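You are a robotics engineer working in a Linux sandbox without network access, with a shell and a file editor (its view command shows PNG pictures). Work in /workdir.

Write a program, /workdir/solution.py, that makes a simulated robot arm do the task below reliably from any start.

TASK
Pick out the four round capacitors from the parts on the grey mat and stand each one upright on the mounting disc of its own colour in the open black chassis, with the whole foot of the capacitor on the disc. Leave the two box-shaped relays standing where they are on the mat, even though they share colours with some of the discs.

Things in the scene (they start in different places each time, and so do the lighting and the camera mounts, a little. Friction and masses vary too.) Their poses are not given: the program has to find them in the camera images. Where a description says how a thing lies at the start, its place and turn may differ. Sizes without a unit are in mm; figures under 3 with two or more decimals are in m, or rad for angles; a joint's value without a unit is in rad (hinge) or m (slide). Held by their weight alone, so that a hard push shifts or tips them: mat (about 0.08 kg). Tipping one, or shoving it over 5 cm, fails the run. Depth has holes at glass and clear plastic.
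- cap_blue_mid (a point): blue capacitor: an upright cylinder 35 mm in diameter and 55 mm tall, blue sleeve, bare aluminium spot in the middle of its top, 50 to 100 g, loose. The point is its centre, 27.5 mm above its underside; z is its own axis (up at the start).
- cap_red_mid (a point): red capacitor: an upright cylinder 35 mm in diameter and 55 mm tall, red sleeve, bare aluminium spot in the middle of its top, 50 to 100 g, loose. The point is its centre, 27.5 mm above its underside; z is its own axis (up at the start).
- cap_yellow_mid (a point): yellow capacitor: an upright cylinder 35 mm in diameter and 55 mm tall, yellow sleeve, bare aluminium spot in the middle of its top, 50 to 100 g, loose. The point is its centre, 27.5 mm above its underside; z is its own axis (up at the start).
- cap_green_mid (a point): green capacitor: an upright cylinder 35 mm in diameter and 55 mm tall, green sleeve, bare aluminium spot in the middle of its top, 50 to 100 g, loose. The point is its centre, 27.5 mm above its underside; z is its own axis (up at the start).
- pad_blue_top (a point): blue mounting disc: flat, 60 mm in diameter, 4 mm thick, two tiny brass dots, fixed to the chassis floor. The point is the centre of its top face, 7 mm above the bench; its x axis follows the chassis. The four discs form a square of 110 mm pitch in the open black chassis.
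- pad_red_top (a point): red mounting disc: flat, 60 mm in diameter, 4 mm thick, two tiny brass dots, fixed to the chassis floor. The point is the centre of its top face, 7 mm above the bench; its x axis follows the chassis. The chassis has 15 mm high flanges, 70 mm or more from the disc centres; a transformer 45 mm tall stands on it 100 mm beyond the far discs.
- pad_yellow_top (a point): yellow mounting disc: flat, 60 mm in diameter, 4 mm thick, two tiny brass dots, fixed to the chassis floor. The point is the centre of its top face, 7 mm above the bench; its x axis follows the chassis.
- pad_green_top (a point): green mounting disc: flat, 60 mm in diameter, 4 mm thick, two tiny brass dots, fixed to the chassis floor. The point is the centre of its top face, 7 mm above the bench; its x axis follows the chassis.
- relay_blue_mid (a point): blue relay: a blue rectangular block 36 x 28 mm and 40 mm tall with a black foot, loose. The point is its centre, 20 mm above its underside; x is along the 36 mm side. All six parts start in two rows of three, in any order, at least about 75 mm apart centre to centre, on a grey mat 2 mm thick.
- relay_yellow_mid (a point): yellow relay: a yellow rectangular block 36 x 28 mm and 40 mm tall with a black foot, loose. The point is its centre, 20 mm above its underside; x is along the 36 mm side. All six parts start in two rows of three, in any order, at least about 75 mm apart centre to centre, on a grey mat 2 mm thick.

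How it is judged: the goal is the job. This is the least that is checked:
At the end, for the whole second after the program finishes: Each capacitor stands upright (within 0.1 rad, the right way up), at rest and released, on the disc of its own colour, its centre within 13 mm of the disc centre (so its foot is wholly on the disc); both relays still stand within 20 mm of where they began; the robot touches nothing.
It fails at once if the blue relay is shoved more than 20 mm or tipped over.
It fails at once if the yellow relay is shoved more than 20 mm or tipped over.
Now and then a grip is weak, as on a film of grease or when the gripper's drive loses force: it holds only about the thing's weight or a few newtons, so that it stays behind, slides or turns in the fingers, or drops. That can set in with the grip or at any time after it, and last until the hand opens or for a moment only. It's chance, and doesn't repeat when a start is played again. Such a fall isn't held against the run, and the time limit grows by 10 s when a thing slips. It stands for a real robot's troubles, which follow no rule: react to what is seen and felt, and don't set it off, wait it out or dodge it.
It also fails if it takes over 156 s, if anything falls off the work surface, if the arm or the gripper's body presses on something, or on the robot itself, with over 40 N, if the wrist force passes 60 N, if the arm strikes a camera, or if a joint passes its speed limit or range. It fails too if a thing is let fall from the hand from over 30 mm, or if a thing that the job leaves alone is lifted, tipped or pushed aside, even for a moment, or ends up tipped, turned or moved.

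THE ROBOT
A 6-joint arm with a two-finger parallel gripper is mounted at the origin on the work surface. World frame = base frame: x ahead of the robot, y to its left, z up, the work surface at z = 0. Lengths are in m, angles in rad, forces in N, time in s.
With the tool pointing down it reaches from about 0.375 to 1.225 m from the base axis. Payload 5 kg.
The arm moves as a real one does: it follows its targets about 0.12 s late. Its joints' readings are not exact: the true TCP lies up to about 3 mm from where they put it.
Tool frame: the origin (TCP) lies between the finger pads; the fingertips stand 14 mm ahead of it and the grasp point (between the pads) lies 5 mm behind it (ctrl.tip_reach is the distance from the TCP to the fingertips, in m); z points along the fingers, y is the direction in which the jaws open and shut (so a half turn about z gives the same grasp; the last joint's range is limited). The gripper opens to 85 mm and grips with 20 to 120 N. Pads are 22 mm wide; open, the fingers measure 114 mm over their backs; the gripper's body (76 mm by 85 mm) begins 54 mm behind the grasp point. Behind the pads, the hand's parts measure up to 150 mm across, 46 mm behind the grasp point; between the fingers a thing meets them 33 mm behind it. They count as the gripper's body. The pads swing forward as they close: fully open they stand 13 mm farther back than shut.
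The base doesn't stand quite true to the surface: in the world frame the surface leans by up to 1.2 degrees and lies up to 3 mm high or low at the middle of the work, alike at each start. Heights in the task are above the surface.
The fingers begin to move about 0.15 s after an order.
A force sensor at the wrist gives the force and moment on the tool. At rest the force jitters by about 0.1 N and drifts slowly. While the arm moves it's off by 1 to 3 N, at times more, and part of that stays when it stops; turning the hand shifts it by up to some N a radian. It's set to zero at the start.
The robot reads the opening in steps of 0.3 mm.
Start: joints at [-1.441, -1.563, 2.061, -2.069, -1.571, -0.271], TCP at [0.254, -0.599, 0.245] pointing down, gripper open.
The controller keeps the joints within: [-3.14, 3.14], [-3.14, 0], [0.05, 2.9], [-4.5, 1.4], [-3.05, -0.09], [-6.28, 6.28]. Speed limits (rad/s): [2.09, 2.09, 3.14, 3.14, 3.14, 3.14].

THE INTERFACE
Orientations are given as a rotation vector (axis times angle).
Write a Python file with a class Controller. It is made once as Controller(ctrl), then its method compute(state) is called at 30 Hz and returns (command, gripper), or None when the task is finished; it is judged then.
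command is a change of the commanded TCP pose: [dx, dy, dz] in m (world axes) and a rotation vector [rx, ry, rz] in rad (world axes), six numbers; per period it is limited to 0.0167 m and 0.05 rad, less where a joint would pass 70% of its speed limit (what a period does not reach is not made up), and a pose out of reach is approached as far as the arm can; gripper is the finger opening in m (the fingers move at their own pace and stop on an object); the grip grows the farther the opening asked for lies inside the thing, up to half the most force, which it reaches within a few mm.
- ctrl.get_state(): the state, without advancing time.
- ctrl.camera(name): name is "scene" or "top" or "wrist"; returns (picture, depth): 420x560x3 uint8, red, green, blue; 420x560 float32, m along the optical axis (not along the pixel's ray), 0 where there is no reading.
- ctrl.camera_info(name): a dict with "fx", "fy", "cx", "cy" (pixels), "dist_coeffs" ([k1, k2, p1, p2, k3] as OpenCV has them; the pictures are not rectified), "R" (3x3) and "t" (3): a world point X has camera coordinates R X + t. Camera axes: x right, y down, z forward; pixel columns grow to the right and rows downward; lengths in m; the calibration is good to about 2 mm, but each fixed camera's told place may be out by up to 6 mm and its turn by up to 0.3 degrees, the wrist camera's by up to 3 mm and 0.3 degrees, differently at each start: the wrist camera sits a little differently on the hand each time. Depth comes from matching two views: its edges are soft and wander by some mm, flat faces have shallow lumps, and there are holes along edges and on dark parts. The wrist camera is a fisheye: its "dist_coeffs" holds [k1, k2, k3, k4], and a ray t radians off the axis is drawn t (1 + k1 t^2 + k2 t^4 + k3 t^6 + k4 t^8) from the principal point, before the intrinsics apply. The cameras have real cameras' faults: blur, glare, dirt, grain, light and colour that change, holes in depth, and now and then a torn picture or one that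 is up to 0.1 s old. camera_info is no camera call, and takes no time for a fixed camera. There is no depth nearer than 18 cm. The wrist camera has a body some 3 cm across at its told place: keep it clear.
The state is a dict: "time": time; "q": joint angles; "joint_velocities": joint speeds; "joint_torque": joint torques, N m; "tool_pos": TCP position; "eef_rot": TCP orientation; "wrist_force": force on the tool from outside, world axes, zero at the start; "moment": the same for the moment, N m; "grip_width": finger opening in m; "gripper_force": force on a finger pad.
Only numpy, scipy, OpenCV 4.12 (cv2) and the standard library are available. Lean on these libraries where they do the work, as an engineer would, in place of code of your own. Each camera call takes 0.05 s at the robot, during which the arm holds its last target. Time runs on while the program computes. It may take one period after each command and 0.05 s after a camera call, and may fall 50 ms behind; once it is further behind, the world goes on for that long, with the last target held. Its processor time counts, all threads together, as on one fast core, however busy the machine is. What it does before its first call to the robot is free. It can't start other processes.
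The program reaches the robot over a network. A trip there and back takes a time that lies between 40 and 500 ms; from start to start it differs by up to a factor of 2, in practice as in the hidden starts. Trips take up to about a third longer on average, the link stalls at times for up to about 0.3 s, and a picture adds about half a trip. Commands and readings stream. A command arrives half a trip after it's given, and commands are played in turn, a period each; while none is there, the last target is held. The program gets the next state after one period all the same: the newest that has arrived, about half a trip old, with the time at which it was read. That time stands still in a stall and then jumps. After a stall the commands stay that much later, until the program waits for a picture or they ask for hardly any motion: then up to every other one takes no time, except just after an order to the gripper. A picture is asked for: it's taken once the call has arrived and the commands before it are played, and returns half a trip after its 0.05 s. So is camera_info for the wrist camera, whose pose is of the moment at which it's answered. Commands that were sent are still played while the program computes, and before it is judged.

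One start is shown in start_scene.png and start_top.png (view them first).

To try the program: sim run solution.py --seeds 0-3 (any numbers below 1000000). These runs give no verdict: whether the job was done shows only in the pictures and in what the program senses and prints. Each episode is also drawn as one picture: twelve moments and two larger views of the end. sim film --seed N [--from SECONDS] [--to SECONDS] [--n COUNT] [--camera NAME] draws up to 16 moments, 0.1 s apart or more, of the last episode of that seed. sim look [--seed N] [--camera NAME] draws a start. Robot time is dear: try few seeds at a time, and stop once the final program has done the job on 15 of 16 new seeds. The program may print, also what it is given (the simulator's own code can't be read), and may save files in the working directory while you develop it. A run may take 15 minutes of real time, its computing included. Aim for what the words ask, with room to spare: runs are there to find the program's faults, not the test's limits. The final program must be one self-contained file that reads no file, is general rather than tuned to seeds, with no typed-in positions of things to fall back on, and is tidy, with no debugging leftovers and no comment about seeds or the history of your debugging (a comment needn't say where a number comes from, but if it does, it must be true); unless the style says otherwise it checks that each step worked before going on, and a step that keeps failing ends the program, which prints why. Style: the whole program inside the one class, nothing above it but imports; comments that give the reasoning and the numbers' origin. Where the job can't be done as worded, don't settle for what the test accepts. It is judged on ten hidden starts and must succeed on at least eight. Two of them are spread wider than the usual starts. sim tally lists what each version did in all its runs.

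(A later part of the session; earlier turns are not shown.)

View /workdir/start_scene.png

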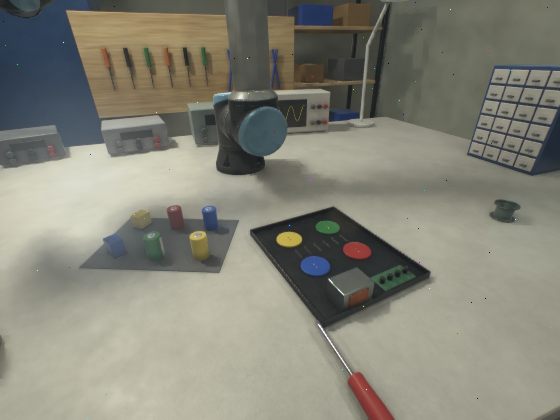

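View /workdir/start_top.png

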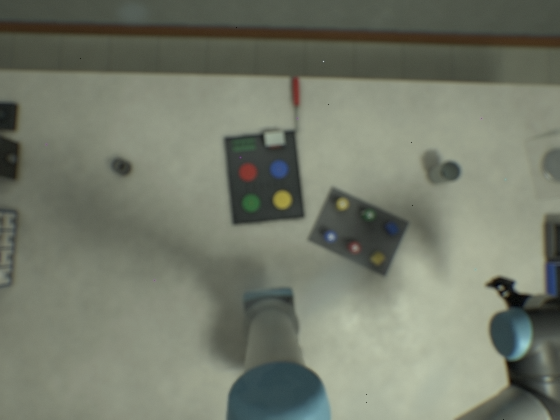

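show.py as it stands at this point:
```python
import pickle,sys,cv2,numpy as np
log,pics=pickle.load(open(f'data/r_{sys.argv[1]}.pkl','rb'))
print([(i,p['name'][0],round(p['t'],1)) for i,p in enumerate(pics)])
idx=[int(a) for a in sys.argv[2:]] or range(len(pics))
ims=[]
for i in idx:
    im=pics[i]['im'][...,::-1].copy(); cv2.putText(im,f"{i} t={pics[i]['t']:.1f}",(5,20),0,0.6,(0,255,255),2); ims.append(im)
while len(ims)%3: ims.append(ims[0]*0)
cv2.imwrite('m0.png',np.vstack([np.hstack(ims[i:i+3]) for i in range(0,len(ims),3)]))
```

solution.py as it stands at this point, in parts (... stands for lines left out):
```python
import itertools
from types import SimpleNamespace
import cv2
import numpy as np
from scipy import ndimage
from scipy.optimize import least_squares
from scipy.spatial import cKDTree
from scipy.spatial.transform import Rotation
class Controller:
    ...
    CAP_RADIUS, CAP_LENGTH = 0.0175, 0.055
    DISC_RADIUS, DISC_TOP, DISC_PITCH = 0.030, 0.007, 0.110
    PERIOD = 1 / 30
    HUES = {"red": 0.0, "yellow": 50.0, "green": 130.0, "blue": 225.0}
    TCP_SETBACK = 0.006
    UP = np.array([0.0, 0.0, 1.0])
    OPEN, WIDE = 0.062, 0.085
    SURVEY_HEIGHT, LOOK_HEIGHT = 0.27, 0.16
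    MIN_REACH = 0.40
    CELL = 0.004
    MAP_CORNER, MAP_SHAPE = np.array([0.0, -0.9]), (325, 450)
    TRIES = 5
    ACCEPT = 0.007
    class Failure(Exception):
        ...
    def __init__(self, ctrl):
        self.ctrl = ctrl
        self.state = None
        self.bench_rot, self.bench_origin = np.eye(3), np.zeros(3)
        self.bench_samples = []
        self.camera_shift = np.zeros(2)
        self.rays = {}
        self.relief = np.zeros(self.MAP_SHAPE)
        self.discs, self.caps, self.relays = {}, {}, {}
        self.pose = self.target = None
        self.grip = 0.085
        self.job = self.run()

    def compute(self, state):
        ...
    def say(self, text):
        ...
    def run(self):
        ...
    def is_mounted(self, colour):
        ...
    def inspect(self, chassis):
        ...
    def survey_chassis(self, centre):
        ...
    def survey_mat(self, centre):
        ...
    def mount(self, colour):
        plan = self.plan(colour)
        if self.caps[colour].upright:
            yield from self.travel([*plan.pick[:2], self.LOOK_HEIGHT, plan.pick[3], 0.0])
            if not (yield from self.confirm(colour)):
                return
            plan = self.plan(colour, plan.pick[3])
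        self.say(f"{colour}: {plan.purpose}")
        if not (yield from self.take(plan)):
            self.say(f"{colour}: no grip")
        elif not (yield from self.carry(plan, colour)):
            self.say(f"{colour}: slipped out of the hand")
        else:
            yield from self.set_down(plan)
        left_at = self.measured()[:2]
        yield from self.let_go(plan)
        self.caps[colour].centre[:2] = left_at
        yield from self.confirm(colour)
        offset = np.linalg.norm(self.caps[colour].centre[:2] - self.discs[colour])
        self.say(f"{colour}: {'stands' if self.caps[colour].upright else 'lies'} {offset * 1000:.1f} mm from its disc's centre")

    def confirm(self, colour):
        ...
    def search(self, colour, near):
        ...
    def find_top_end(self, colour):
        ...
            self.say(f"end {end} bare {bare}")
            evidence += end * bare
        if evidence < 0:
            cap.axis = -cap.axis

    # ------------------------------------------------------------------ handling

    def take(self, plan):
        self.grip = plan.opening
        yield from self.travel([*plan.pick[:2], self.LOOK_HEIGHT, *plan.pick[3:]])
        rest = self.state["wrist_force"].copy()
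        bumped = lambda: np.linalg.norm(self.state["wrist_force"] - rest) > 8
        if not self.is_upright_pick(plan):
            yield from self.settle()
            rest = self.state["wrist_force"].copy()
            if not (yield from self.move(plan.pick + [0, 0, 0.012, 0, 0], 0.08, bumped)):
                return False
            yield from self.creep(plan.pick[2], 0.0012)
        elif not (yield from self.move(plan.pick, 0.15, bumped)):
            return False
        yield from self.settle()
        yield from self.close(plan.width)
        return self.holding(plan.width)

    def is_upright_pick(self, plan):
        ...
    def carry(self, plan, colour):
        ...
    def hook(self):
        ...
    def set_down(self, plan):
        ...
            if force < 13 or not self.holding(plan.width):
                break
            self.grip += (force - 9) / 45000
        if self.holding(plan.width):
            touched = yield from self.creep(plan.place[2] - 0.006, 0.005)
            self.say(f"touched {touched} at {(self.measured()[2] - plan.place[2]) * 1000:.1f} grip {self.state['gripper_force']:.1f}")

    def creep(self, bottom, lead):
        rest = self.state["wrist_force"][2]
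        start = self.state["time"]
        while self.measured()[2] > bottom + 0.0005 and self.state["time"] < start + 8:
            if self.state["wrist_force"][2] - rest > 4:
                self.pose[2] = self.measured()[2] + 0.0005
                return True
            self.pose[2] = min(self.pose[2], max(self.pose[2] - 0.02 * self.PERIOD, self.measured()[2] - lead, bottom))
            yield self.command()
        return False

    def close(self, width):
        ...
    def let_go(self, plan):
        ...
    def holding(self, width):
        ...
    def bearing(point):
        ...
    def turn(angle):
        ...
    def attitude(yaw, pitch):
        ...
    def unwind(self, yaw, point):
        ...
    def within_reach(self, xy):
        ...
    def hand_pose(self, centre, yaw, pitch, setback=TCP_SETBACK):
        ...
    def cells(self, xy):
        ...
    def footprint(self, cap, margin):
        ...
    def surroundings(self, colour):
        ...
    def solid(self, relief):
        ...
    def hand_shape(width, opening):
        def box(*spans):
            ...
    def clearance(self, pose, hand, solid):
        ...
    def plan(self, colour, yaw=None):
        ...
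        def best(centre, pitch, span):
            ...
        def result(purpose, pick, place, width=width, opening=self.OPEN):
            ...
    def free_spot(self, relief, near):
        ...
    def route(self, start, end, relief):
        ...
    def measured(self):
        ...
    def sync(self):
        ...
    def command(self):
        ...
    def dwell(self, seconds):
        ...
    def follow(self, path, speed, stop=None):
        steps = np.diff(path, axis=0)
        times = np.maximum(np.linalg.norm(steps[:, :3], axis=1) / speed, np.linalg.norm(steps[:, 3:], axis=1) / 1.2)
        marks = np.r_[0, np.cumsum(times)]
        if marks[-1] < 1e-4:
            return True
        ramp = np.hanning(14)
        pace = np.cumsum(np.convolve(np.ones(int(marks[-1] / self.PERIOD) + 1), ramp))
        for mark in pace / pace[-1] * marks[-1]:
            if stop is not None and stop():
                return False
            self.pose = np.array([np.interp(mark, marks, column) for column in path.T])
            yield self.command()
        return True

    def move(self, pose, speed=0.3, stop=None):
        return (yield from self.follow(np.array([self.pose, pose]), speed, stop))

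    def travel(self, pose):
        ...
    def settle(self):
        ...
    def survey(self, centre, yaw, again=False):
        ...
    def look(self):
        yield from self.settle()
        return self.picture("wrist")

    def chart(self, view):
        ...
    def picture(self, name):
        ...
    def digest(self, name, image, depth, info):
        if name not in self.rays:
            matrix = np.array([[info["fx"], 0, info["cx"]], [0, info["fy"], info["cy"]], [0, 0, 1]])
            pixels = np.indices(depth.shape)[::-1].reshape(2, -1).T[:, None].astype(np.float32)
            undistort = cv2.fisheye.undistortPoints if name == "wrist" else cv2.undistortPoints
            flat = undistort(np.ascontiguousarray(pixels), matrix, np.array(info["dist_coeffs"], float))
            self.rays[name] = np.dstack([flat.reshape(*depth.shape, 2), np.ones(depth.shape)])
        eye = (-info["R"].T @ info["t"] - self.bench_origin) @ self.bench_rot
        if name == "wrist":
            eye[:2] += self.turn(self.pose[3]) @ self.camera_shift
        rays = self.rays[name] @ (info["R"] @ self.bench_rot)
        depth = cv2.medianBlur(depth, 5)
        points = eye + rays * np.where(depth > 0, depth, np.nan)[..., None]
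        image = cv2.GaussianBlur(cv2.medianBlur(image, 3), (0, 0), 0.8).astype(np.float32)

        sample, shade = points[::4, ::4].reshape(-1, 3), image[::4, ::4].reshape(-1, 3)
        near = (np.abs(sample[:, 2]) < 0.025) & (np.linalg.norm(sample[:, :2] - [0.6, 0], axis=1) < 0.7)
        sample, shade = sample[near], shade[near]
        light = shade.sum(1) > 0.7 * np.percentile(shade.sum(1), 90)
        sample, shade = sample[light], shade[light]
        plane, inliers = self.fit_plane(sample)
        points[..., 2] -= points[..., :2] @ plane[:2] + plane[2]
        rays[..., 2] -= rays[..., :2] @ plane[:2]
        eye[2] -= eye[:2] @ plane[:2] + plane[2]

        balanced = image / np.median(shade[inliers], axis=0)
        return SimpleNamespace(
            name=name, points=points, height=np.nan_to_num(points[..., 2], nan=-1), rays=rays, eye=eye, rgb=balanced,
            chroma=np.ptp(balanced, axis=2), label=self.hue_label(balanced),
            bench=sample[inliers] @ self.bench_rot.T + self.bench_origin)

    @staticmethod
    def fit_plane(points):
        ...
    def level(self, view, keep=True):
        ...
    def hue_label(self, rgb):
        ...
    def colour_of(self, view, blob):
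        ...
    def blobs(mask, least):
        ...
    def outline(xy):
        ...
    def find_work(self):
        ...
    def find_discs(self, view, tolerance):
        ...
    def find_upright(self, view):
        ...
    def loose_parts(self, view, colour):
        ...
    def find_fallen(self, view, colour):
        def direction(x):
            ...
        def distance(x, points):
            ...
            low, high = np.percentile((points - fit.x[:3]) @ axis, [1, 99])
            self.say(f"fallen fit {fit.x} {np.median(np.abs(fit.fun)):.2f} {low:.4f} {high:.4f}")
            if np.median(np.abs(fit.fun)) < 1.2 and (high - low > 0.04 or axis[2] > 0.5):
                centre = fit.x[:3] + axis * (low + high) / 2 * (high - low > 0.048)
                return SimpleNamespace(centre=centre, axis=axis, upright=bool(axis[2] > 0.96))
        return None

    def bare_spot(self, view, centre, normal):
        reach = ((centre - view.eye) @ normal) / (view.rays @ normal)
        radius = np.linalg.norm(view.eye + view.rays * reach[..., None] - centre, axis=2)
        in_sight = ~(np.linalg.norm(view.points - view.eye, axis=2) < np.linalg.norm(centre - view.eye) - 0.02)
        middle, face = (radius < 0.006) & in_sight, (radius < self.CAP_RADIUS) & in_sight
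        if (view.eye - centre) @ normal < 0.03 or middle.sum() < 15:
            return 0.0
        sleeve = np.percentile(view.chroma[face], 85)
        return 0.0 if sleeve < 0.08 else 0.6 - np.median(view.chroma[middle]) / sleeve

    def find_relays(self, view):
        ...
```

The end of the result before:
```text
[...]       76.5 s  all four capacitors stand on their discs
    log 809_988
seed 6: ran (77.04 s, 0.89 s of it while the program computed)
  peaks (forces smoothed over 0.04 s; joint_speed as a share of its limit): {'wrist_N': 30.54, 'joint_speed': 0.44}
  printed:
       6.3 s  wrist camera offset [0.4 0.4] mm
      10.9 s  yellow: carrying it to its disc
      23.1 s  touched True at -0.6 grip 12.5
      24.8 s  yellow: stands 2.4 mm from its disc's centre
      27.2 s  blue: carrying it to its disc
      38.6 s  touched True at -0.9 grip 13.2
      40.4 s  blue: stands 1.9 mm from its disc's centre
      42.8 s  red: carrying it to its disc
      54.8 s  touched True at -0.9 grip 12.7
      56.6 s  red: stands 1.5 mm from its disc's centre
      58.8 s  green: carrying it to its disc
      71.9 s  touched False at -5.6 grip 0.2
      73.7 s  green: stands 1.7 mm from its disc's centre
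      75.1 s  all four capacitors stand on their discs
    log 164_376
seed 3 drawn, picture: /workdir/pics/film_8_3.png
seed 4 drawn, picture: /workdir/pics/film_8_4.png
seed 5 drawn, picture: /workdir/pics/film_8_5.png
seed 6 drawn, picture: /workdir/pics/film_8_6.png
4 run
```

```bash
cd /workdir; cat > plot.py <<'E'
import pickle,sys,cv2,numpy as np
log,pics=pickle.load(open(f'data/r_{sys.argv[1]}.pkl','rb'))
a,b=float(sys.argv[2]),float(sys.argv[3]); step=int(sys.argv[4]) if len(sys.argv)>4 else 4
np.set_printoptions(precision=1,suppress=True)
for st,pose,g,m in log[::step]:
    if a<=st['time']<=b: print(f"{st['time']:.2f} cmd {pose[:3]*1000} meas {m*1000} g {g*1000:.2f} w {st['grip_width']*1000:.2f} gf {st['gripper_force']:.1f} F {st['wrist_force']}")
E
python3 plot.py 164_376 58 74 4; python3 show.py 164_376 20 21 22 23 24 25
```

View /workdir/m0.png

```text
58.05 cmd [ 565.1 -153.7  160. ] meas [555.4 -37.8 160. ] g 62.00 w 61.88 gf 0.0 F [-0.3 -0.4  0.1]
58.15 cmd [ 569.1 -198.9  160. ] meas [558.8 -74.7 160. ] g 62.00 w 61.88 gf 0.0 F [-0.7 -1.3  0.3]
58.33 cmd [ 570.9 -220.3  160. ] meas [ 564.5 -140.   160.1] g 62.00 w 61.88 gf 0.0 F [ 1.6 -0.1 -0.5]
58.44 cmd [ 571.1 -222.3  160. ] meas [ 568.1 -181.1  160.1] g 62.00 w 61.88 gf 0.0 F [-0.7 -2.3 -0.3]
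58.59 cmd [ 571.1 -222.3  160. ] meas [ 570.6 -213.9  160.1] g 62.00 w 61.88 gf 0.0 F [-0.6 -2.4  0. ]
58.72 cmd [ 571.1 -222.3  160. ] meas [ 571.1 -221.1  160. ] g 62.00 w 61.88 gf 0.0 F [-0.6 -1.3  0.3]
59.36 cmd [ 571.2 -222.3  160. ] meas [ 571.1 -222.3  160. ] g 62.00 w 61.88 gf 0.0 F [-1.   0.1 -0.1]
59.48 cmd [ 571.9 -222.6  160. ] meas [ 571.1 -222.3  160. ] g 62.00 w 61.88 gf 0.0 F [-0.9  0.1 -0.1]
59.63 cmd [ 572.6 -222.9  160. ] meas [ 571.3 -222.3  160. ] g 62.00 w 61.88 gf 0.0 F [-0.8 -0.  -0.4]
59.77 cmd [ 572.6 -223.   160. ] meas [ 571.7 -222.5  160. ] g 62.00 w 61.88 gf 0.0 F [-0.9  0.1 -0.2]
59.90 cmd [ 572.6 -223.   158.1] meas [ 572.4 -222.9  160. ] g 62.00 w 61.88 gf 0.0 F [-0.7  0.1 -0.1]
60.03 cmd [ 572.6 -223.   146.8] meas [ 572.6 -223.   160. ] g 62.00 w 61.88 gf 0.0 F [-0.6  0.3  0.1]
60.15 cmd [ 572.6 -223.   127.7] meas [ 572.7 -223.   159. ] g 62.00 w 61.88 gf 0.0 F [-0.4  0.7  0.7]
60.30 cmd [ 572.6 -223.   107.8] meas [ 572.9 -223.1  149.7] g 62.00 w 61.88 gf 0.0 F [-0.5  0.1  1.1]
60.42 cmd [ 572.6 -223.    87.9] meas [ 572.8 -223.1  134.9] g 62.00 w 61.88 gf 0.0 F [-0.7 -0.2 -0.2]
60.57 cmd [ 572.6 -223.    68. ] meas [ 572.7 -223.   113. ] g 62.00 w 61.88 gf 0.0 F [-0.1 -0.3  0.3]
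60.68 cmd [ 572.6 -223.    48.9] meas [ 572.7 -223.    95.7] g 62.00 w 61.88 gf 0.0 F [-0.4  0.8  0.1]
60.83 cmd [ 572.6 -223.    37.5] meas [ 572.7 -223.    74.5] g 62.00 w 61.88 gf 0.0 F [-1.  -1.1  0.7]
60.95 cmd [ 572.6 -223.    35.7] meas [ 572.7 -223.1   56.4] g 62.00 w 61.88 gf 0.0 F [ 0.2 -0.1 -0.3]
61.10 cmd [ 572.6 -223.    35.7] meas [ 572.5 -222.9   40.8] g 62.00 w 61.88 gf 0.0 F [ 0.2 -0.6 -1.2]
61.23 cmd [ 572.6 -223.    35.7] meas [ 572.5 -222.9   36.3] g 62.00 w 61.88 gf 0.0 F [-0.5 -0.3 -0.3]
61.37 cmd [ 572.6 -223.    35.7] meas [ 572.6 -222.9   35.7] g 28.00 w 61.88 gf 0.0 F [-0.5  0.1  0. ]
61.51 cmd [ 572.6 -223.    35.7] meas [ 572.6 -223.    35.7] g 28.00 w 61.88 gf 0.0 F [-0.7  0.1  0. ]
61.58 cmd [ 572.6 -223.    35.7] meas [ 572.6 -223.    35.7] g 28.00 w 61.36 gf 0.0 F [-0.5  0.  -0. ]
61.77 cmd [ 572.6 -223.    35.7] meas [ 572.6 -222.9   35.7] g 28.00 w 35.10 gf 0.2 F [-0.7 -0.7  0.4]
61.90 cmd [ 572.6 -223.    35.7] meas [ 572.8 -223.1   35.9] g 28.00 w 33.80 gf 59.0 F [-1.8  0.6  4.9]
62.48 cmd [ 572.6 -223.    35.9] meas [ 572.7 -223.    35.8] g 28.00 w 34.58 gf 16.4 F [-0.5  0.   1.1]
62.63 cmd [ 572.6 -223.    40.4] meas [ 572.7 -223.    35.8] g 28.00 w 34.58 gf 16.4 F [-0.5  0.1  1.2]
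62.77 cmd [ 572.6 -223.    53.1] meas [ 572.6 -222.9   35.9] g 28.00 w 34.58 gf 16.3 F [-0.5  0.2 -1.2]
62.91 cmd [ 572.6 -223.    68.6] meas [ 572.4 -222.8   39.6] g 28.00 w 34.58 gf 16.3 F [-1.4 -0.4 -1.2]
63.01 cmd [ 572.6 -223.    84. ] meas [ 572.4 -222.8   47.2] g 28.00 w 34.58 gf 16.3 F [-0.6  0.8 -1.5]
63.17 cmd [ 572.6 -223.    99.5] meas [ 572.6 -222.9   65.3] g 28.00 w 34.58 gf 16.3 F [-0.3 -0.1 -1.5]
63.29 cmd [ 572.6 -223.   113.5] meas [ 572.6 -223.    78.8] g 28.00 w 34.58 gf 16.3 F [-0.7 -0.1 -0. ]
63.44 cmd [ 572.6 -223.   120.1] meas [ 572.6 -223.    96.2] g 28.00 w 34.58 gf 16.3 F [-0.5 -0.6 -1.8]
63.58 cmd [ 572.6 -223.   120.8] meas [ 572.7 -223.   110.3] g 28.00 w 34.58 gf 16.3 F [-1.1  0.3  0.1]
63.69 cmd [ 572.6 -223.   120.8] meas [ 572.8 -223.   117.9] g 28.00 w 34.58 gf 16.3 F [ 0.1 -0.2 -0.5]
63.84 cmd [ 572.6 -223.   120.8] meas [ 572.7 -223.   120.5] g 28.00 w 34.58 gf 16.3 F [-0.8  0.  -1.1]
64.33 cmd [ 571.2 -220.9  120.8] meas [ 572.6 -222.9  120.7] g 28.00 w 34.58 gf 16.3 F [-0.7  0.1 -1.3]
64.47 cmd [ 562.5 -208.4  120.8] meas [ 572.5 -222.8  120.7] g 28.00 w 34.58 gf 16.3 F [-0.7 -0.2 -1.3]
64.58 cmd [ 548.1 -187.3  120.8] meas [ 571.5 -221.3  120.7] g 28.00 w 34.58 gf 16.3 F [-0.4 -0.2 -1. ]
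64.73 cmd [ 533.3 -165.3  120.8] meas [ 563.7 -210.1  120.7] g 28.00 w 34.58 gf 16.3 F [-1.8  0.9 -1.1]
64.86 cmd [ 518.7 -143.   120.8] meas [ 557.2 -200.6  120.8] g 28.00 w 34.58 gf 16.3 F [-0.2 -1.4 -0.5]
65.00 cmd [ 504.3 -120.7  120.8] meas [ 543.5 -180.4  120.8] g 28.00 w 34.58 gf 16.3 F [-0.3 -0.1 -3.2]
65.13 cmd [490.2 -98.1 120.8] meas [ 529.  -158.6  120.8] g 28.00 w 34.58 gf 16.3 F [-1.1 -2.3 -0. ]
65.27 cmd [476.3 -75.4 120.8] meas [ 514.5 -136.3  120.8] g 28.00 w 34.58 gf 16.3 F [-0.8  0.6 -3.2]
65.40 cmd [462.8 -52.5 120.8] meas [ 500.2 -113.9  120.8] g 28.00 w 34.58 gf 16.3 F [ 0.2 -0.9 -0.5]
65.53 cmd [449.7 -29.3 120.8] meas [486.2 -91.3 120.8] g 28.00 w 34.58 gf 16.3 F [-0.9 -1.5 -2.2]
65.63 cmd [437.   -5.9 120.8] meas [475.8 -74.2 120.8] g 28.00 w 34.58 gf 16.3 F [-1.   0.7 -3. ]
65.80 cmd [424.9  17.7 120.8] meas [459.1 -45.4 120.8] g 28.00 w 34.58 gf 16.3 F [-2.4 -0.5 -0.5]
65.92 cmd [413.3  41.7 120.8] meas [446.9 -23.7 120.8] g 28.00 w 34.58 gf 16.3 F [-0.4  0.1 -1.9]
66.07 cmd [402.4  66.  120.8] meas [433.6   1.2 120.8] g 28.00 w 34.58 gf 16.3 F [-0.  -0.4 -1.1]
66.20 cmd [392.5  90.6 120.8] meas [421.6  25.  120.8] g 28.00 w 34.58 gf 16.3 F [-1.6 -1.1 -0.8]
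66.31 cmd [383.6 115.7 120.8] meas [412.3  44.5 120.8] g 28.00 w 34.58 gf 16.3 F [-2.2  0.5 -1.6]
66.42 cmd [376.2 141.3 120.8] meas [402.9  65.8 120.7] g 28.00 w 34.58 gf 16.3 F [-0.4 -0.2 -1.5]
66.60 cmd [370.8 167.3 120.8] meas [390.3  97.2 120.7] g 28.00 w 34.58 gf 16.3 F [-1.5 -1.3  0.4]
66.71 cmd [368.  193.8 120.8] meas [383.6 117.1 120.7] g 28.00 w 34.58 gf 16.3 F [-1.2 -0.2 -0.5]
66.83 cmd [369.3 220.3 120.8] meas [376.7 141.  120.7] g 28.00 w 34.58 gf 16.3 F [-2.3 -0.5 -1.7]
66.97 cmd [376.4 245.9 120.8] meas [371.1 168.5 120.7] g 28.00 w 34.58 gf 16.3 F [-1.1 -0.9 -1. ]
67.12 cmd [390.7 268.1 120.8] meas [368.7 198.2 120.8] g 28.00 w 34.58 gf 16.3 F [-1.6  0.9  0.4]
67.26 cmd [411.2 284.4 120.8] meas [371.  224.4 120.8] g 28.00 w 34.58 gf 16.3 F [-1.2 -0.4 -0.8]
67.38 cmd [428.2 292.3 120.8] meas [378.  246.3 120.8] g 28.00 w 34.58 gf 16.3 F [-0.8 -0.6 -0.2]
67.53 cmd [432.7 293.9 120.8] meas [394.8 270.3 120.9] g 28.00 w 34.58 gf 16.3 F [-0.4  2.4 -2.1]
67.66 cmd [432.8 293.9 120.8] meas [414.4 285.1 120.9] g 28.00 w 34.58 gf 16.3 F [ 1.4  1.3 -3. ]
67.80 cmd [432.8 293.9 120.8] meas [428.6 292.1 120.8] g 28.00 w 34.58 gf 16.3 F [ 0.5  0.8 -0.8]
67.93 cmd [432.8 293.9 120.8] meas [432.2 293.7 120.7] g 28.00 w 34.58 gf 16.3 F [-0.5  0.4 -0.4]
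68.42 cmd [432.8 293.9 120.2] meas [432.7 293.9 120.7] g 28.00 w 34.58 gf 16.3 F [-0.7  0.3 -0.9]
68.51 cmd [432.8 293.9 114.7] meas [432.7 293.9 120.7] g 28.00 w 34.58 gf 16.3 F [-0.7  0.4 -0.9]
68.72 cmd [432.8 293.9 103.1] meas [432.7 293.9 120.3] g 28.00 w 34.58 gf 16.3 F [-0.8  0.4 -1. ]
68.86 cmd [432.8 293.9  90.2] meas [432.8 293.9 119.9] g 28.00 w 34.58 gf 16.3 F [-1.   0.4 -0.6]
68.98 cmd [432.8 293.9  77.4] meas [432.9 293.9 116. ] g 28.00 w 34.58 gf 16.3 F [-1.7  0.6 -0.9]
69.12 cmd [432.8 293.9  65. ] meas [432.9 293.9 106. ] g 28.00 w 34.58 gf 16.3 F [-0.8  0.3 -0.6]
69.25 cmd [432.8 293.9  57.7] meas [432.8 293.9  93.6] g 28.00 w 34.58 gf 16.3 F [ 1.2 -0.1 -0.5]
69.34 cmd [432.8 293.9  56.5] meas [432.8 293.9  84.7] g 28.00 w 34.58 gf 16.3 F [-0.1 -0.1 -1.1]
69.50 cmd [432.8 293.9  56.5] meas [432.7 293.9  69.8] g 28.00 w 34.58 gf 16.3 F [-0.2 -0.7 -1. ]
69.62 cmd [432.8 293.9  56.5] meas [432.6 293.9  60.8] g 28.00 w 34.58 gf 16.3 F [ 0.1  0.5 -1.5]
69.78 cmd [432.8 293.9  56.5] meas [432.6 293.9  56.9] g 28.00 w 34.58 gf 16.3 F [-0.5  0.3 -0.9]
69.89 cmd [432.8 293.9  56.5] meas [432.7 293.9  56.5] g 35.08 w 34.58 gf 16.3 F [-0.7  0.  -0.9]
70.05 cmd [432.8 293.9  56.5] meas [432.7 293.9  56.4] g 35.08 w 34.58 gf 16.3 F [-0.5  0.1 -0.7]
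70.17 cmd [432.8 293.9  56.5] meas [432.7 293.9  56.5] g 35.08 w 35.10 gf 0.0 F [-0.5 -0.1  0.2]
70.32 cmd [432.8 293.9  56.5] meas [432.8 293.9  56.5] g 35.08 w 35.10 gf 0.0 F [-0.5 -0.   0.3]
70.44 cmd [432.8 293.9  54.5] meas [432.8 293.9  56.5] g 35.08 w 35.10 gf 0.0 F [-0.5  0.   0.3]
70.58 cmd [432.8 293.9  51.8] meas [432.8 293.9  56.4] g 35.08 w 35.10 gf 0.0 F [-0.7 -0.3  0.4]
70.72 cmd [432.8 293.9  49.5] meas [432.8 293.9  54.5] g 35.08 w 35.10 gf 0.0 F [-1.1 -0.2  0.1]
70.84 cmd [432.8 293.9  47.4] meas [432.8 293.9  52.3] g 35.08 w 35.10 gf 0.0 F [-0.6  0.1  0.2]
70.98 cmd [432.8 293.9  44.8] meas [432.8 293.9  49.8] g 35.08 w 35.10 gf 0.1 F [-0.8 -0.7  0.1]
71.12 cmd [432.8 293.9  42.7] meas [432.8 293.9  47.7] g 35.08 w 35.10 gf 0.1 F [-0.5 -0.5  0.9]
71.24 cmd [432.8 293.9  40.4] meas [432.8 293.9  45.4] g 35.08 w 35.10 gf 0.1 F [-0.7  0.2  0.4]
71.38 cmd [432.8 293.9  38.2] meas [432.8 293.9  43.2] g 35.08 w 35.10 gf 0.1 F [-1.  -0.3  0.2]
71.49 cmd [432.8 293.9  36.2] meas [432.8 293.9  41.2] g 35.08 w 35.10 gf 0.1 F [-0.8  0.2  0.1]
71.65 cmd [432.8 293.9  34.5] meas [432.8 293.9  38.5] g 35.08 w 35.10 gf 0.1 F [-0.2  0.2  0.1]
71.75 cmd [432.8 293.9  34.5] meas [432.8 293.9  36.9] g 35.08 w 35.10 gf 0.1 F [-0.3 -0.4  0.1]
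71.90 cmd [432.8 293.9  34.5] meas [432.8 293.9  34.9] g 62.00 w 35.10 gf 0.2 F [-0.5 -0.1 -0.1]
72.05 cmd [432.8 293.9  34.5] meas [432.8 293.9  34.5] g 62.00 w 35.10 gf 0.1 F [-0.4 -0.4  0.3]
72.19 cmd [432.8 293.9  34.5] meas [432.8 293.9  34.5] g 62.00 w 35.10 gf 0.1 F [-0.5 -0.3  0.4]
72.26 cmd [432.8 293.9  34.5] meas [432.8 293.9  34.5] g 62.00 w 43.42 gf 0.0 F [-0.6 -0.   0.2]
72.45 cmd [432.8 293.9  35.8] meas [432.8 293.9  34.5] g 62.00 w 61.88 gf 0.0 F [-0.5 -0.2 -0. ]
72.58 cmd [432.8 293.9  49.2] meas [432.8 293.9  34.5] g 62.00 w 61.88 gf 0.0 F [-0.5 -0.3 -0.1]
72.72 cmd [432.8 293.9  77.6] meas [432.7 293.9  35.1] g 62.00 w 61.88 gf 0.0 F [-0.5  0.4 -0.1]
72.83 cmd [432.8 293.9 109. ] meas [432.5 293.8  41. ] g 62.00 w 61.88 gf 0.0 F [-0.2  0.4 -1.5]
72.98 cmd [432.8 293.9 139.1] meas [432.7 293.8  64.8] g 62.00 w 61.88 gf 0.0 F [-0.1  1.1 -1.1]
73.12 cmd [432.8 293.9 157.1] meas [433.1 294.   94.7] g 62.00 w 61.88 gf 0.0 F [ 1.7  1.3 -0.8]
73.25 cmd [432.8 293.9 160. ] meas [433.2 294.  125.4] g 62.00 w 61.88 gf 0.0 F [ 0.2 -0.5  0.3]
73.38 cmd [432.8 293.9 160. ] meas [433.3 294.1 148.1] g 62.00 w 61.88 gf 0.0 F [-1.2  0.8  1.7]
73.52 cmd [432.8 293.9 160. ] meas [433.1 294.  158.5] g 62.00 w 61.88 gf 0.0 F [-0.3  0.   0.8]
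73.65 cmd [432.8 293.9 160. ] meas [432.9 293.9 159.9] g 62.00 w 61.88 gf 0.0 F [-0.9  0.2  0.2]
[(0, 't', 0.0), (1, 'w', 3.5), (2, 'w', 6.3), (3, 'w', 8.9), (4, 'w', 10.9), (5, 'w', 14.1), (6, 'w', 15.7), (7, 'w', 19.4), (8, 'w', 24.8), (9, 'w', 27.2), (10, 'w', 30.3), (11, 'w', 31.8), (12, 'w', 34.8), (13, 'w', 40.4), (14, 'w', 42.8), (15, 'w', 45.9), (16, 'w', 47.2), (17, 'w', 50.8), (18, 'w', 56.6), (19, 'w', 58.8), (20, 'w', 62.0), (21, 'w', 63.8), (22, 'w', 68.0), (23, 'w', 73.7), (24, 'w', 75.1)]
Traceback (most recent call last):
  File "/workdir/show.py", line 7, in <module>
    im=pics[i]['im'][...,::-1].copy(); cv2.putText(im,f"{i} t={pics[i]['t']:.1f}",(5,20),0,0.6,(0,255,255),2); ims.append(im)
       ~~~~^^^
IndexError: list index out of range
```

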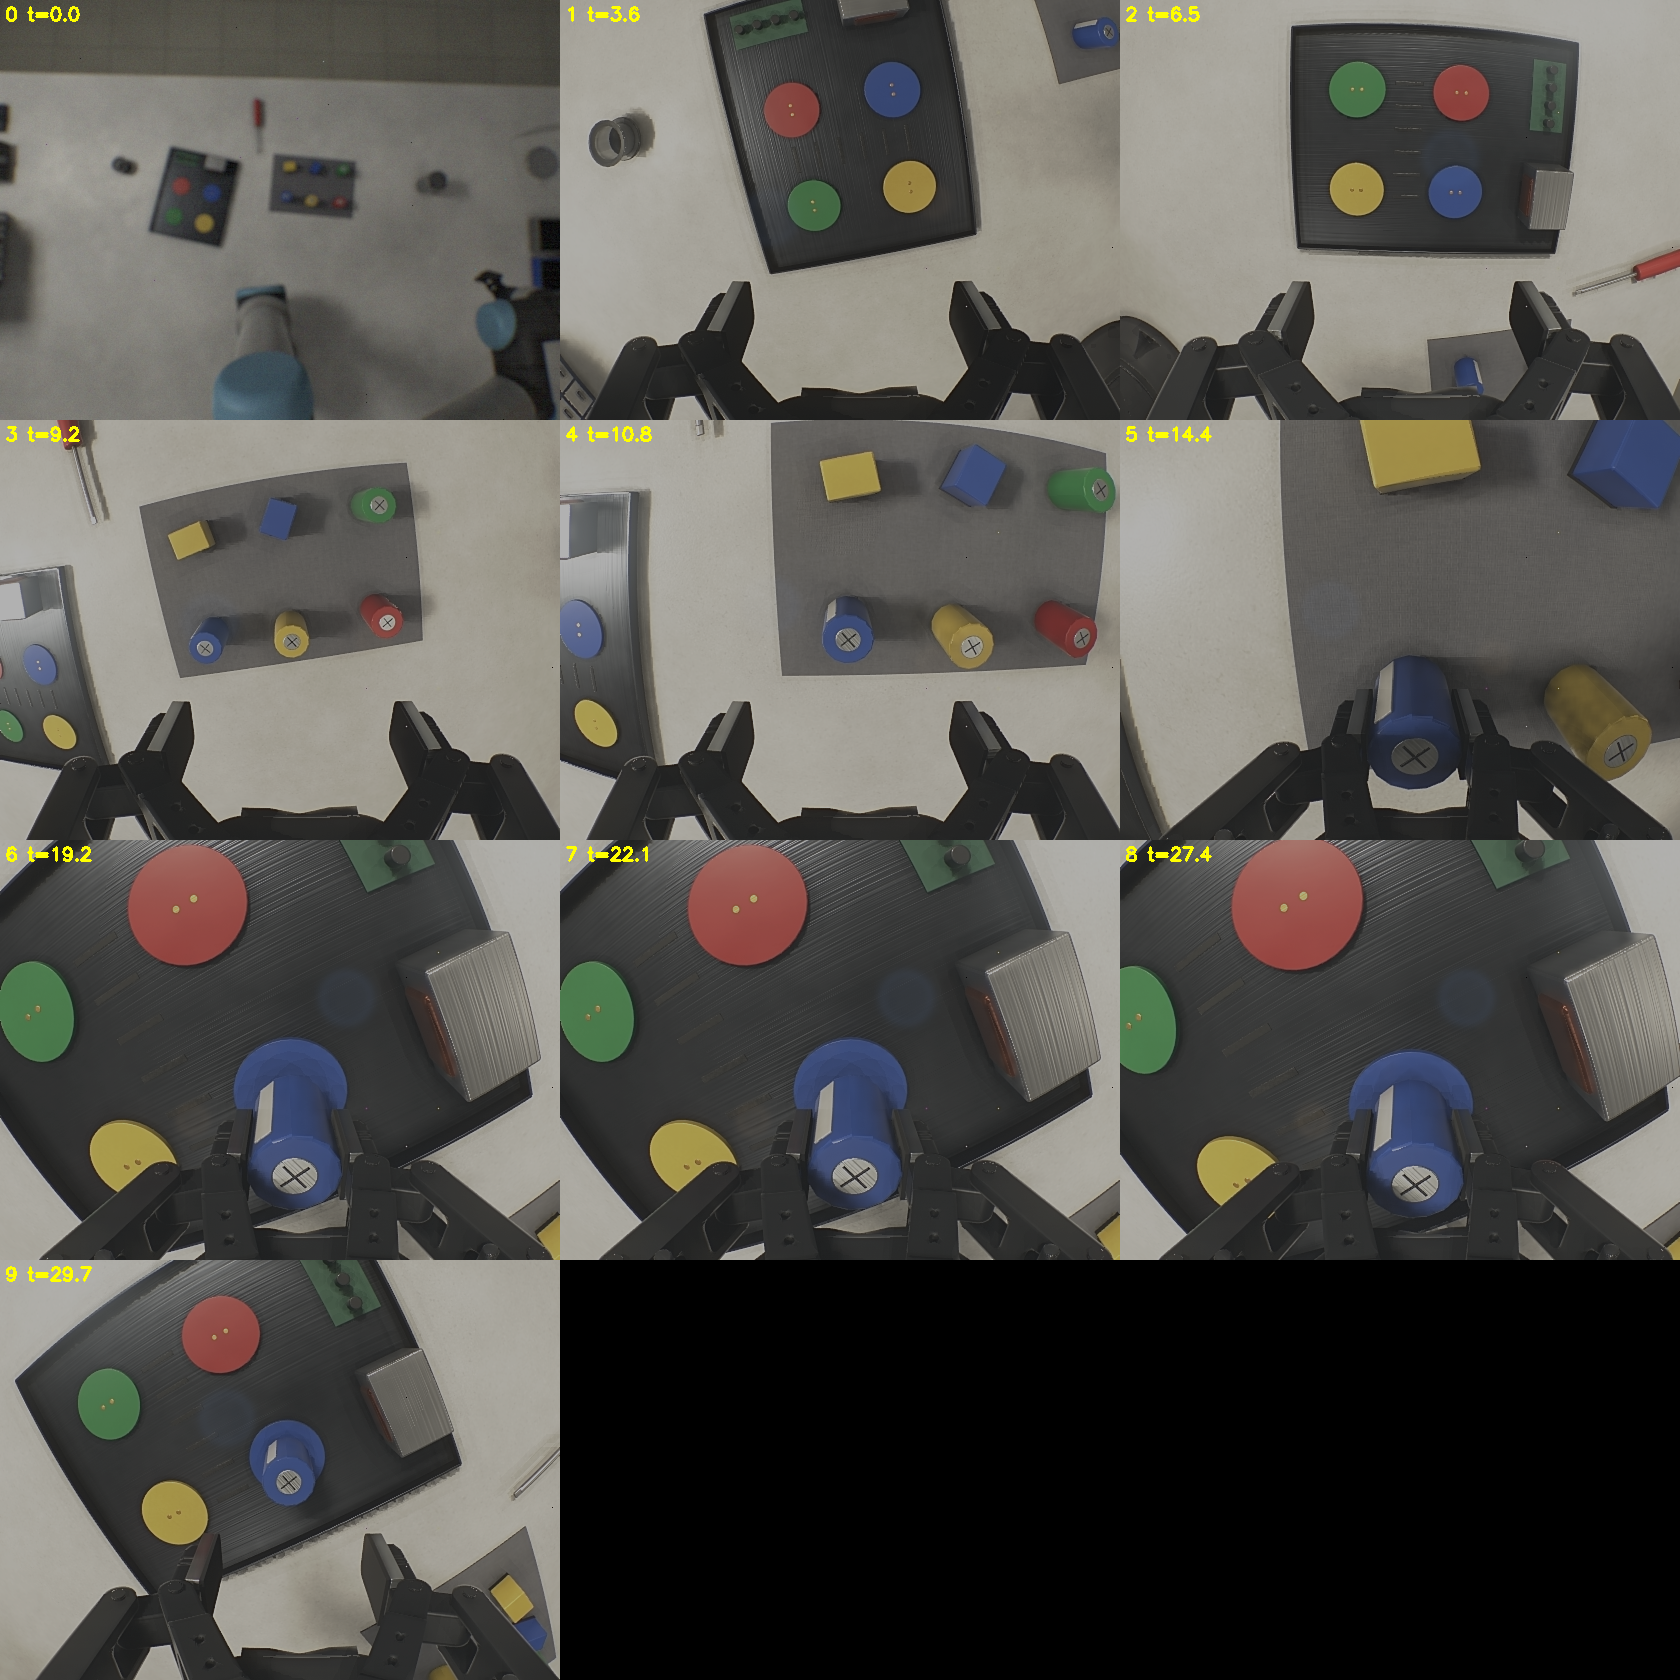

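```bash
cd /workdir; cat > off2.py <<'E'
import pickle,glob,cv2,numpy as np
from solution import Controller
def spot(c,image,white):
    rgb=cv2.GaussianBlur(cv2.medianBlur(image[220:400,200:380],3),(0,0),1.0)/white
    sat=np.ptp(rgb,axis=2)/(rgb.max(2)+0.05)
    found=[]
    for level in np.arange(0.12,0.56,0.06):
        for ct in cv2.findContours((sat<level).astype(np.uint8),cv2.RETR_LIST,cv2.CHAIN_APPROX_NONE)[0]:
            area=cv2.contourArea(ct)
            if not 500<area<2300 or cv2.contourArea(ct,True)>0: continue
            ctr,axes,_=cv2.fitEllipse(ct)
            if min(axes)>0.45*max(axes) and abs(area/(np.pi/4*np.prod(axes))-1)<0.04 and cv2.arcLength(ct,True)**2<20*area: found.append((*ctr,area))
    return len(found),(np.median(found,0) if found else None)
np.set_printoptions(precision=1,suppress=True)
T=[]
for f in sorted(glob.glob('data/r_*.pkl')):
    log,pics=pickle.load(open(f,'rb')); c=Controller(None); print(f)
    white=np.percentile(pics[3]['im'].reshape(-1,3),70,axis=0)
    for p in pics:
        if p['grip']<0.04: print(round(p['t'],1),*spot(c,p['im'],white),end=' | '); T.append(p['im'][220:400,200:380,::-1])
    print()
T=T[:48]
cv2.imwrite('m0.png',np.vstack([np.hstack(T[i:i+12]) for i in range(0,48,12)]))
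E
python3 off2.py
```

View /workdir/m0.png

```text
data/r_125_304.pkl
14.0 2 [  94.2  110.  1281.8] | 15.4 2 [  94.2  110.  1275.8] | 18.7 2 [  93.4  110.  1269.8] | 29.9 4 [  93.3  110.  1328.2] | 31.4 4 [  93.3  110.  1328.2] | 35.4 3 [  93.3  110.1 1318. ] | 47.1 2 [  94.3  111.4 1343.2] | 48.8 3 [  94.2  111.4 1367. ] | 52.2 3 [  93.   111.4 1354.5] | 63.6 3 [  93.3  110.1 1408. ] | 65.1 3 [  93.2  110.  1404. ] | 68.9 1 [  93.   110.5 1404. ] | 
data/r_164_376.pkl
14.1 3 [  96.5  112.6 1312.5] | 15.7 4 [  96.6  112.6 1334.2] | 19.4 4 [  95.8  113.  1344.5] | 30.3 5 [  95.8  111.6 1314.5] | 31.8 5 [  95.8  111.6 1313. ] | 34.8 3 [  95.7  112.1 1311. ] | 45.9 0 None | 47.2 2 [  96.2  114.3 1353.8] | 50.8 5 [  96.1  113.5 1326. ] | 62.0 3 [  95.8  112.4 1370.5] | 63.8 3 [  95.9  112.7 1369. ] | 68.0 3 [  95.6  112.9 1379. ] | 
data/r_220_185.pkl
13.1 8 [  93.9  108.7 1271.8] | 14.7 8 [  93.8  108.6 1275. ] | 17.2 5 [  93.6  109.2 1347. ] | 28.9 6 [  94.   110.  1332.5] | 30.4 6 [  94.  110. 1330.] | 34.0 4 [  93.7  110.2 1370.5] | 45.5 8 [  93.9  109.9 1262. ] | 47.0 8 [  93.9  109.9 1259. ] | 51.0 4 [  93.8  110.7 1285. ] | 62.8 5 [  93.4  109.4 1326. ] | 64.3 5 [  93.4  109.3 1317.5] | 68.1 4 [  93.6  109.1 1344.8] | 
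data/r_809_988.pkl
13.4 6 [  95.5  105.2 1349. ] | 15.0 6 [  95.6  105.3 1358.8] | 18.1 4 [  94.9  105.1 1335.5] | 29.5 5 [  95.7  105.6 1329.5] | 31.2 6 [  95.6  105.5 1338.2] | 34.3 5 [  95.7  105.2 1310. ] | 46.0 4 [  95.4  105.5 1416.8] | 47.8 4 [  95.4  105.3 1405. ] | 51.8 3 [  95.8  105.3 1394.5] | 64.3 5 [  95.2  104.4 1356. ] | 65.9 6 [  95.2  104.3 1382.8] | 69.1 6 [  95.8  104.9 1346.2] | 
data/r_963_433.pkl
14.4 2 [  94.4  116.3 1261.5] | 19.2 4 [  94.1  116.  1247. ] | 22.1 4 [  94.1  116.1 1249.8] | 27.4 3 [  94.3  124.1 1271.5] |
```

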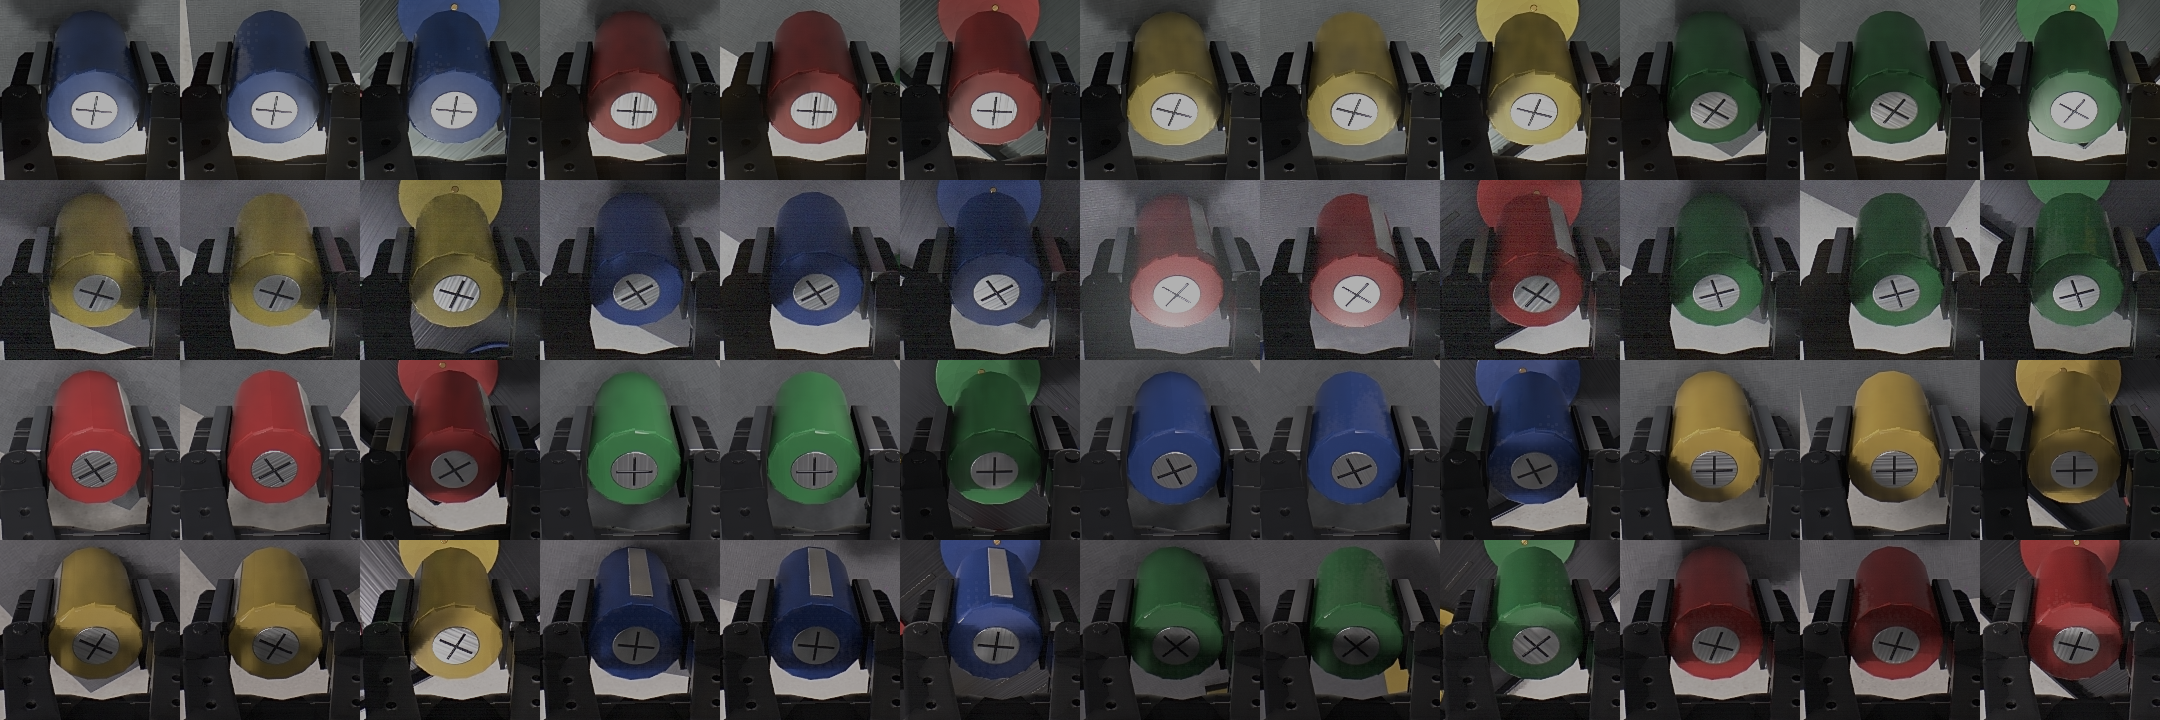

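```bash
cd /workdir; python3 - <<'E'
s=open('solution.py').read()
def between(a,b,new):
    global s
    i=s.index(a); j=s.index(b,i) if b else len(s)
    s=s[:i]+new+s[j:]
between('''        if not (yield from self.take(plan)):''','''        left_at =''','''        yield from self.transfer(plan, colour)
''')
between("    def take(self","    def creep(",'''    def transfer(self, plan, colour):
        lost = lambda: not self.holding(plan.width)
        if not (yield from self.take(plan)):
            return self.say(f"{colour}: no grip")
        seated = self.spot_height() if plan.cap.upright else None
        route, tallest = self.route(self.pose[:2], plan.place[:2], self.surroundings(colour))
        height = tallest + 0.025 + self.CAP_LENGTH / 2 + self.TCP_SETBACK
        if not plan.cap.upright:
            height = max(height, 0.11)
        if not (yield from self.move([*self.pose[:2], height, *self.pose[3:]], 0.12, lost)):
            return self.say(f"{colour}: slipped out while lifting")
        slide = yield from self.slide(seated)
        if lost():
            return self.say(f"{colour}: slipped out after lifting")
        if slide is not None and abs(slide) > 0.004:
            self.say(f"{colour}: moved {slide * 1000:.0f} mm in the fingers, putting it back")
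            return (yield from self.set_down(plan.pick, plan.width, slide))
        path = np.linspace(self.pose, [*plan.place[:2], height, *plan.place[3:]], len(route))
        path[:, :2] = route
        if not (yield from self.follow(path, 0.2, lost)):
            return self.say(f"{colour}: slipped out on the way")
        yield from self.set_down(plan.place, plan.width, (yield from self.slide(seated)))

    def take(self, plan):
        self.grip = plan.opening
        above = np.array([*plan.pick[:2], self.LOOK_HEIGHT, *plan.pick[3:]])
        if not plan.cap.upright:
            yield from self.travel(above)
            yield from self.settle()
        rest = self.state["wrist_force"].copy()
        bumped = lambda: np.linalg.norm(self.state["wrist_force"] - rest) > 8
        short = 0.0 if plan.cap.upright else 0.008
        if not (yield from self.follow([self.pose, above, plan.pick + [0, 0, short, 0, 0]], 0.15, bumped)):
            return False
        yield from self.settle()
        if short:
            yield from self.creep(plan.pick[2], 0.0012)
        yield from self.close(plan.width)
        return self.holding(plan.width)

    def slide(self, seated):
        yield from self.settle()
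        for _ in range(2 if seated is not None else 0):
            now = self.spot_height()
            if now is not None:
                self.say(f"slide {(seated - now) * 1000:.1f}")
                return seated - now
        return None

    def set_down(self, place, width, slide):
        gap = 0.025 if slide is None else 0.012 + abs(slide)
        lost = lambda: not self.holding(width)
        if not (yield from self.move([*place[:2], min(place[2] + gap, self.pose[2]), *place[3:]], 0.1, lost)):
            return
        yield from self.settle()
        self.grip = self.state["grip_width"] + (self.state["gripper_force"] - 22) / 70000
        for _ in range(3):
            yield from self.dwell(0.55)
            force = self.state["gripper_force"]
            if force < 12 or lost():
                break
            self.grip += (force - 7) / 45000
        if not lost():
            touched = yield from self.creep(place[2] - 0.005, 0.005)
            self.say(f"touched {touched} at {(self.measured()[2] - place[2]) * 1000:.1f} grip {self.state['gripper_force']:.1f}")

''')
s=s.replace('''        steps = np.diff(path, axis=0)
''','''        path = np.array(path, float)
        steps = np.diff(path, axis=0)
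''').replace("self.follow(np.array([self.pose, pose]), speed, stop)","self.follow([self.pose, pose], speed, stop)")
s=s.replace('''        balanced = image / np.median(shade[inliers], axis=0)
''','''        self.white = np.median(shade[inliers], axis=0)
        balanced = image / self.white
''')
s=s.replace('''    def bare_spot(''','''    def spot_height(self):
        image, _ = self.ctrl.camera("wrist")
        top, left = 220, 200
        rgb = cv2.GaussianBlur(cv2.medianBlur(image[top:top + 180, left:left + 180], 3), (0, 0), 1.0) / self.white
        saturation = np.ptp(rgb, axis=2) / (rgb.max(2) + 0.05)
        found = []
        for level in np.arange(0.07, 0.56, 0.04):
            for edge in cv2.findContours((saturation < level).astype(np.uint8), cv2.RETR_LIST, cv2.CHAIN_APPROX_NONE)[0]:
                area = -cv2.contourArea(edge, oriented=True)
                if 500 < area < 2300 and cv2.arcLength(edge, True) ** 2 < 20 * area:
                    centre, axes, _ = cv2.fitEllipse(edge)
                    if min(axes) > 0.45 * max(axes) and abs(area / (np.pi / 4 * np.prod(axes)) - 1) < 0.04:
                        found.append(centre)
        if not found:
            return None
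        column, row = np.round(np.median(found, axis=0)).astype(int)
        rot, eye = self.mount_pose
        ray = self.rays["wrist"][top + row, left + column] @ rot
        return eye[0] * ray[2] / ray[0] - eye[2]

    def bare_spot(''')
s=s.replace('''        return self.picture("wrist")
''','''        return self.picture("wrist")
''').replace('''        if name == "wrist":
            eye[:2] +=''','''        if name == "wrist":
            tool = self.attitude(*self.pose[3:])
            self.mount_pose = info["R"] @ self.bench_rot @ tool, (eye - self.pose[:3]) @ tool
            eye[:2] +=''')
s=s.replace("        self.rays = {}\n","        self.rays = {}\n        self.white = self.mount_pose = None\n")
open('solution.py','w').write(s)
E
cat > t_lay.py <<'E'
_B2=Controller
class Controller(_B2):
    done=False
    def mount(s,colour):
        s.count=getattr(s,'count',0)+1
        if s.done or s.count<WHEN:
            yield from super().mount(colour)
            if s.done and s.is_mounted(colour) and colour==s.victim and STOP: raise s.Failure('test over')
            return
        s.done=True; s.victim=colour
        # first bring it to a free place, then lay it down where the test wants it
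        cap=s.caps[colour]; rel=s.surroundings(colour); solid=s.solid(rel); hand=s.hand_shape(0.035,s.OPEN)
        xy,z,az=WHERE(s,colour,rel)
        best=None
        for sg in (1,-1):
          for p in (0.6,0.785,0.95):
            place=s.hand_pose(np.array([*xy,z+0.0175]),az+(sg<0)*np.pi,sg*(np.pi/2-p),0.009)
            r2=min(solid.query(hand@s.attitude(*place[3:]).T+place[:3])[0].min(),0.03)
            for y in np.radians(np.arange(0,360,15)):
                pick=s.hand_pose(cap.centre,y,-sg*p,0.009); r=min(s.clearance(pick,hand,solid),r2)-0.001*abs(pick[3]-place[3])-(0.02 if np.cos(az-s.bearing(xy))<-0.3 and p<0.9 else 0)
                if best is None or r>best[0]: best=r,pick,place
        print('LAY',colour,xy,'az',az,best)
        import copy; c2=copy.copy(cap); c2.upright=False
        plan=SimpleNamespace(cap=c2,pick=best[1],place=best[2],width=0.035,opening=s.OPEN)
        yield from s.transfer(plan,colour)
        left=s.measured()[:2]; yield from s.let_go(plan); cap.centre[:2]=left
        s.say('TEST START')
        yield from s.confirm(colour); print(s.caps[colour])
E
cat > w1.py <<'E'
WHEN=1;STOP=True
def WHERE(s,colour,rel):
    xy=s.free_spot(rel,s.caps[colour].centre[:2]); return xy,0.0,s.bearing(xy)+1.2
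E
cat solution.py logger.py w1.py t_lay.py > dev.py; sim run dev.py --seeds 7
```

```text
seed 7: ran (55.76 s, 0.8 s of it while the program computed)
  peaks (forces smoothed over 0.04 s; joint_speed as a share of its limit): {'wrist_N': 23.33, 'joint_speed': 0.54}
  printed:
       5.4 s  wrist camera offset [ 0.7 -0.7] mm
    LAY blue [0.717 0.108] az 1.350000000000001 (np.float64(0.02552390793900021), array([ 0.583,  0.005,  0.036,  1.309, -0.785]), array([0.718, 0.115, 0.024, 1.35 , 0.786]))
      23.3 s  touched True at 4.7 grip 10.4
      25.8 s  TEST START
      29.6 s  fallen fit [0.716 0.11  0.017 1.356 0.011] 0.21 -0.0270 0.0274
      30.1 s  fallen fit [0.716 0.11  0.017 1.35  0.006] 0.24 -0.0278 0.0269
      32.1 s  end 1 bare 0.48890987038612366
      34.3 s  end -1 bare -0.16477489471435547
    namespace(centre=array([0.716, 0.11 , 0.017]), axis=array([0.219, 0.976, 0.006]), upright=False)
      34.3 s  blue: standing it up on its disc
      50.8 s  touched True at 1.9 grip 10.7
      53.8 s  blue: stands 2.7 mm from its disc's centre
    Stopped at 53.8 s: test over
    log 685_666
seed 7 drawn, picture: /workdir/pics/film_9_7.png
1 run
```

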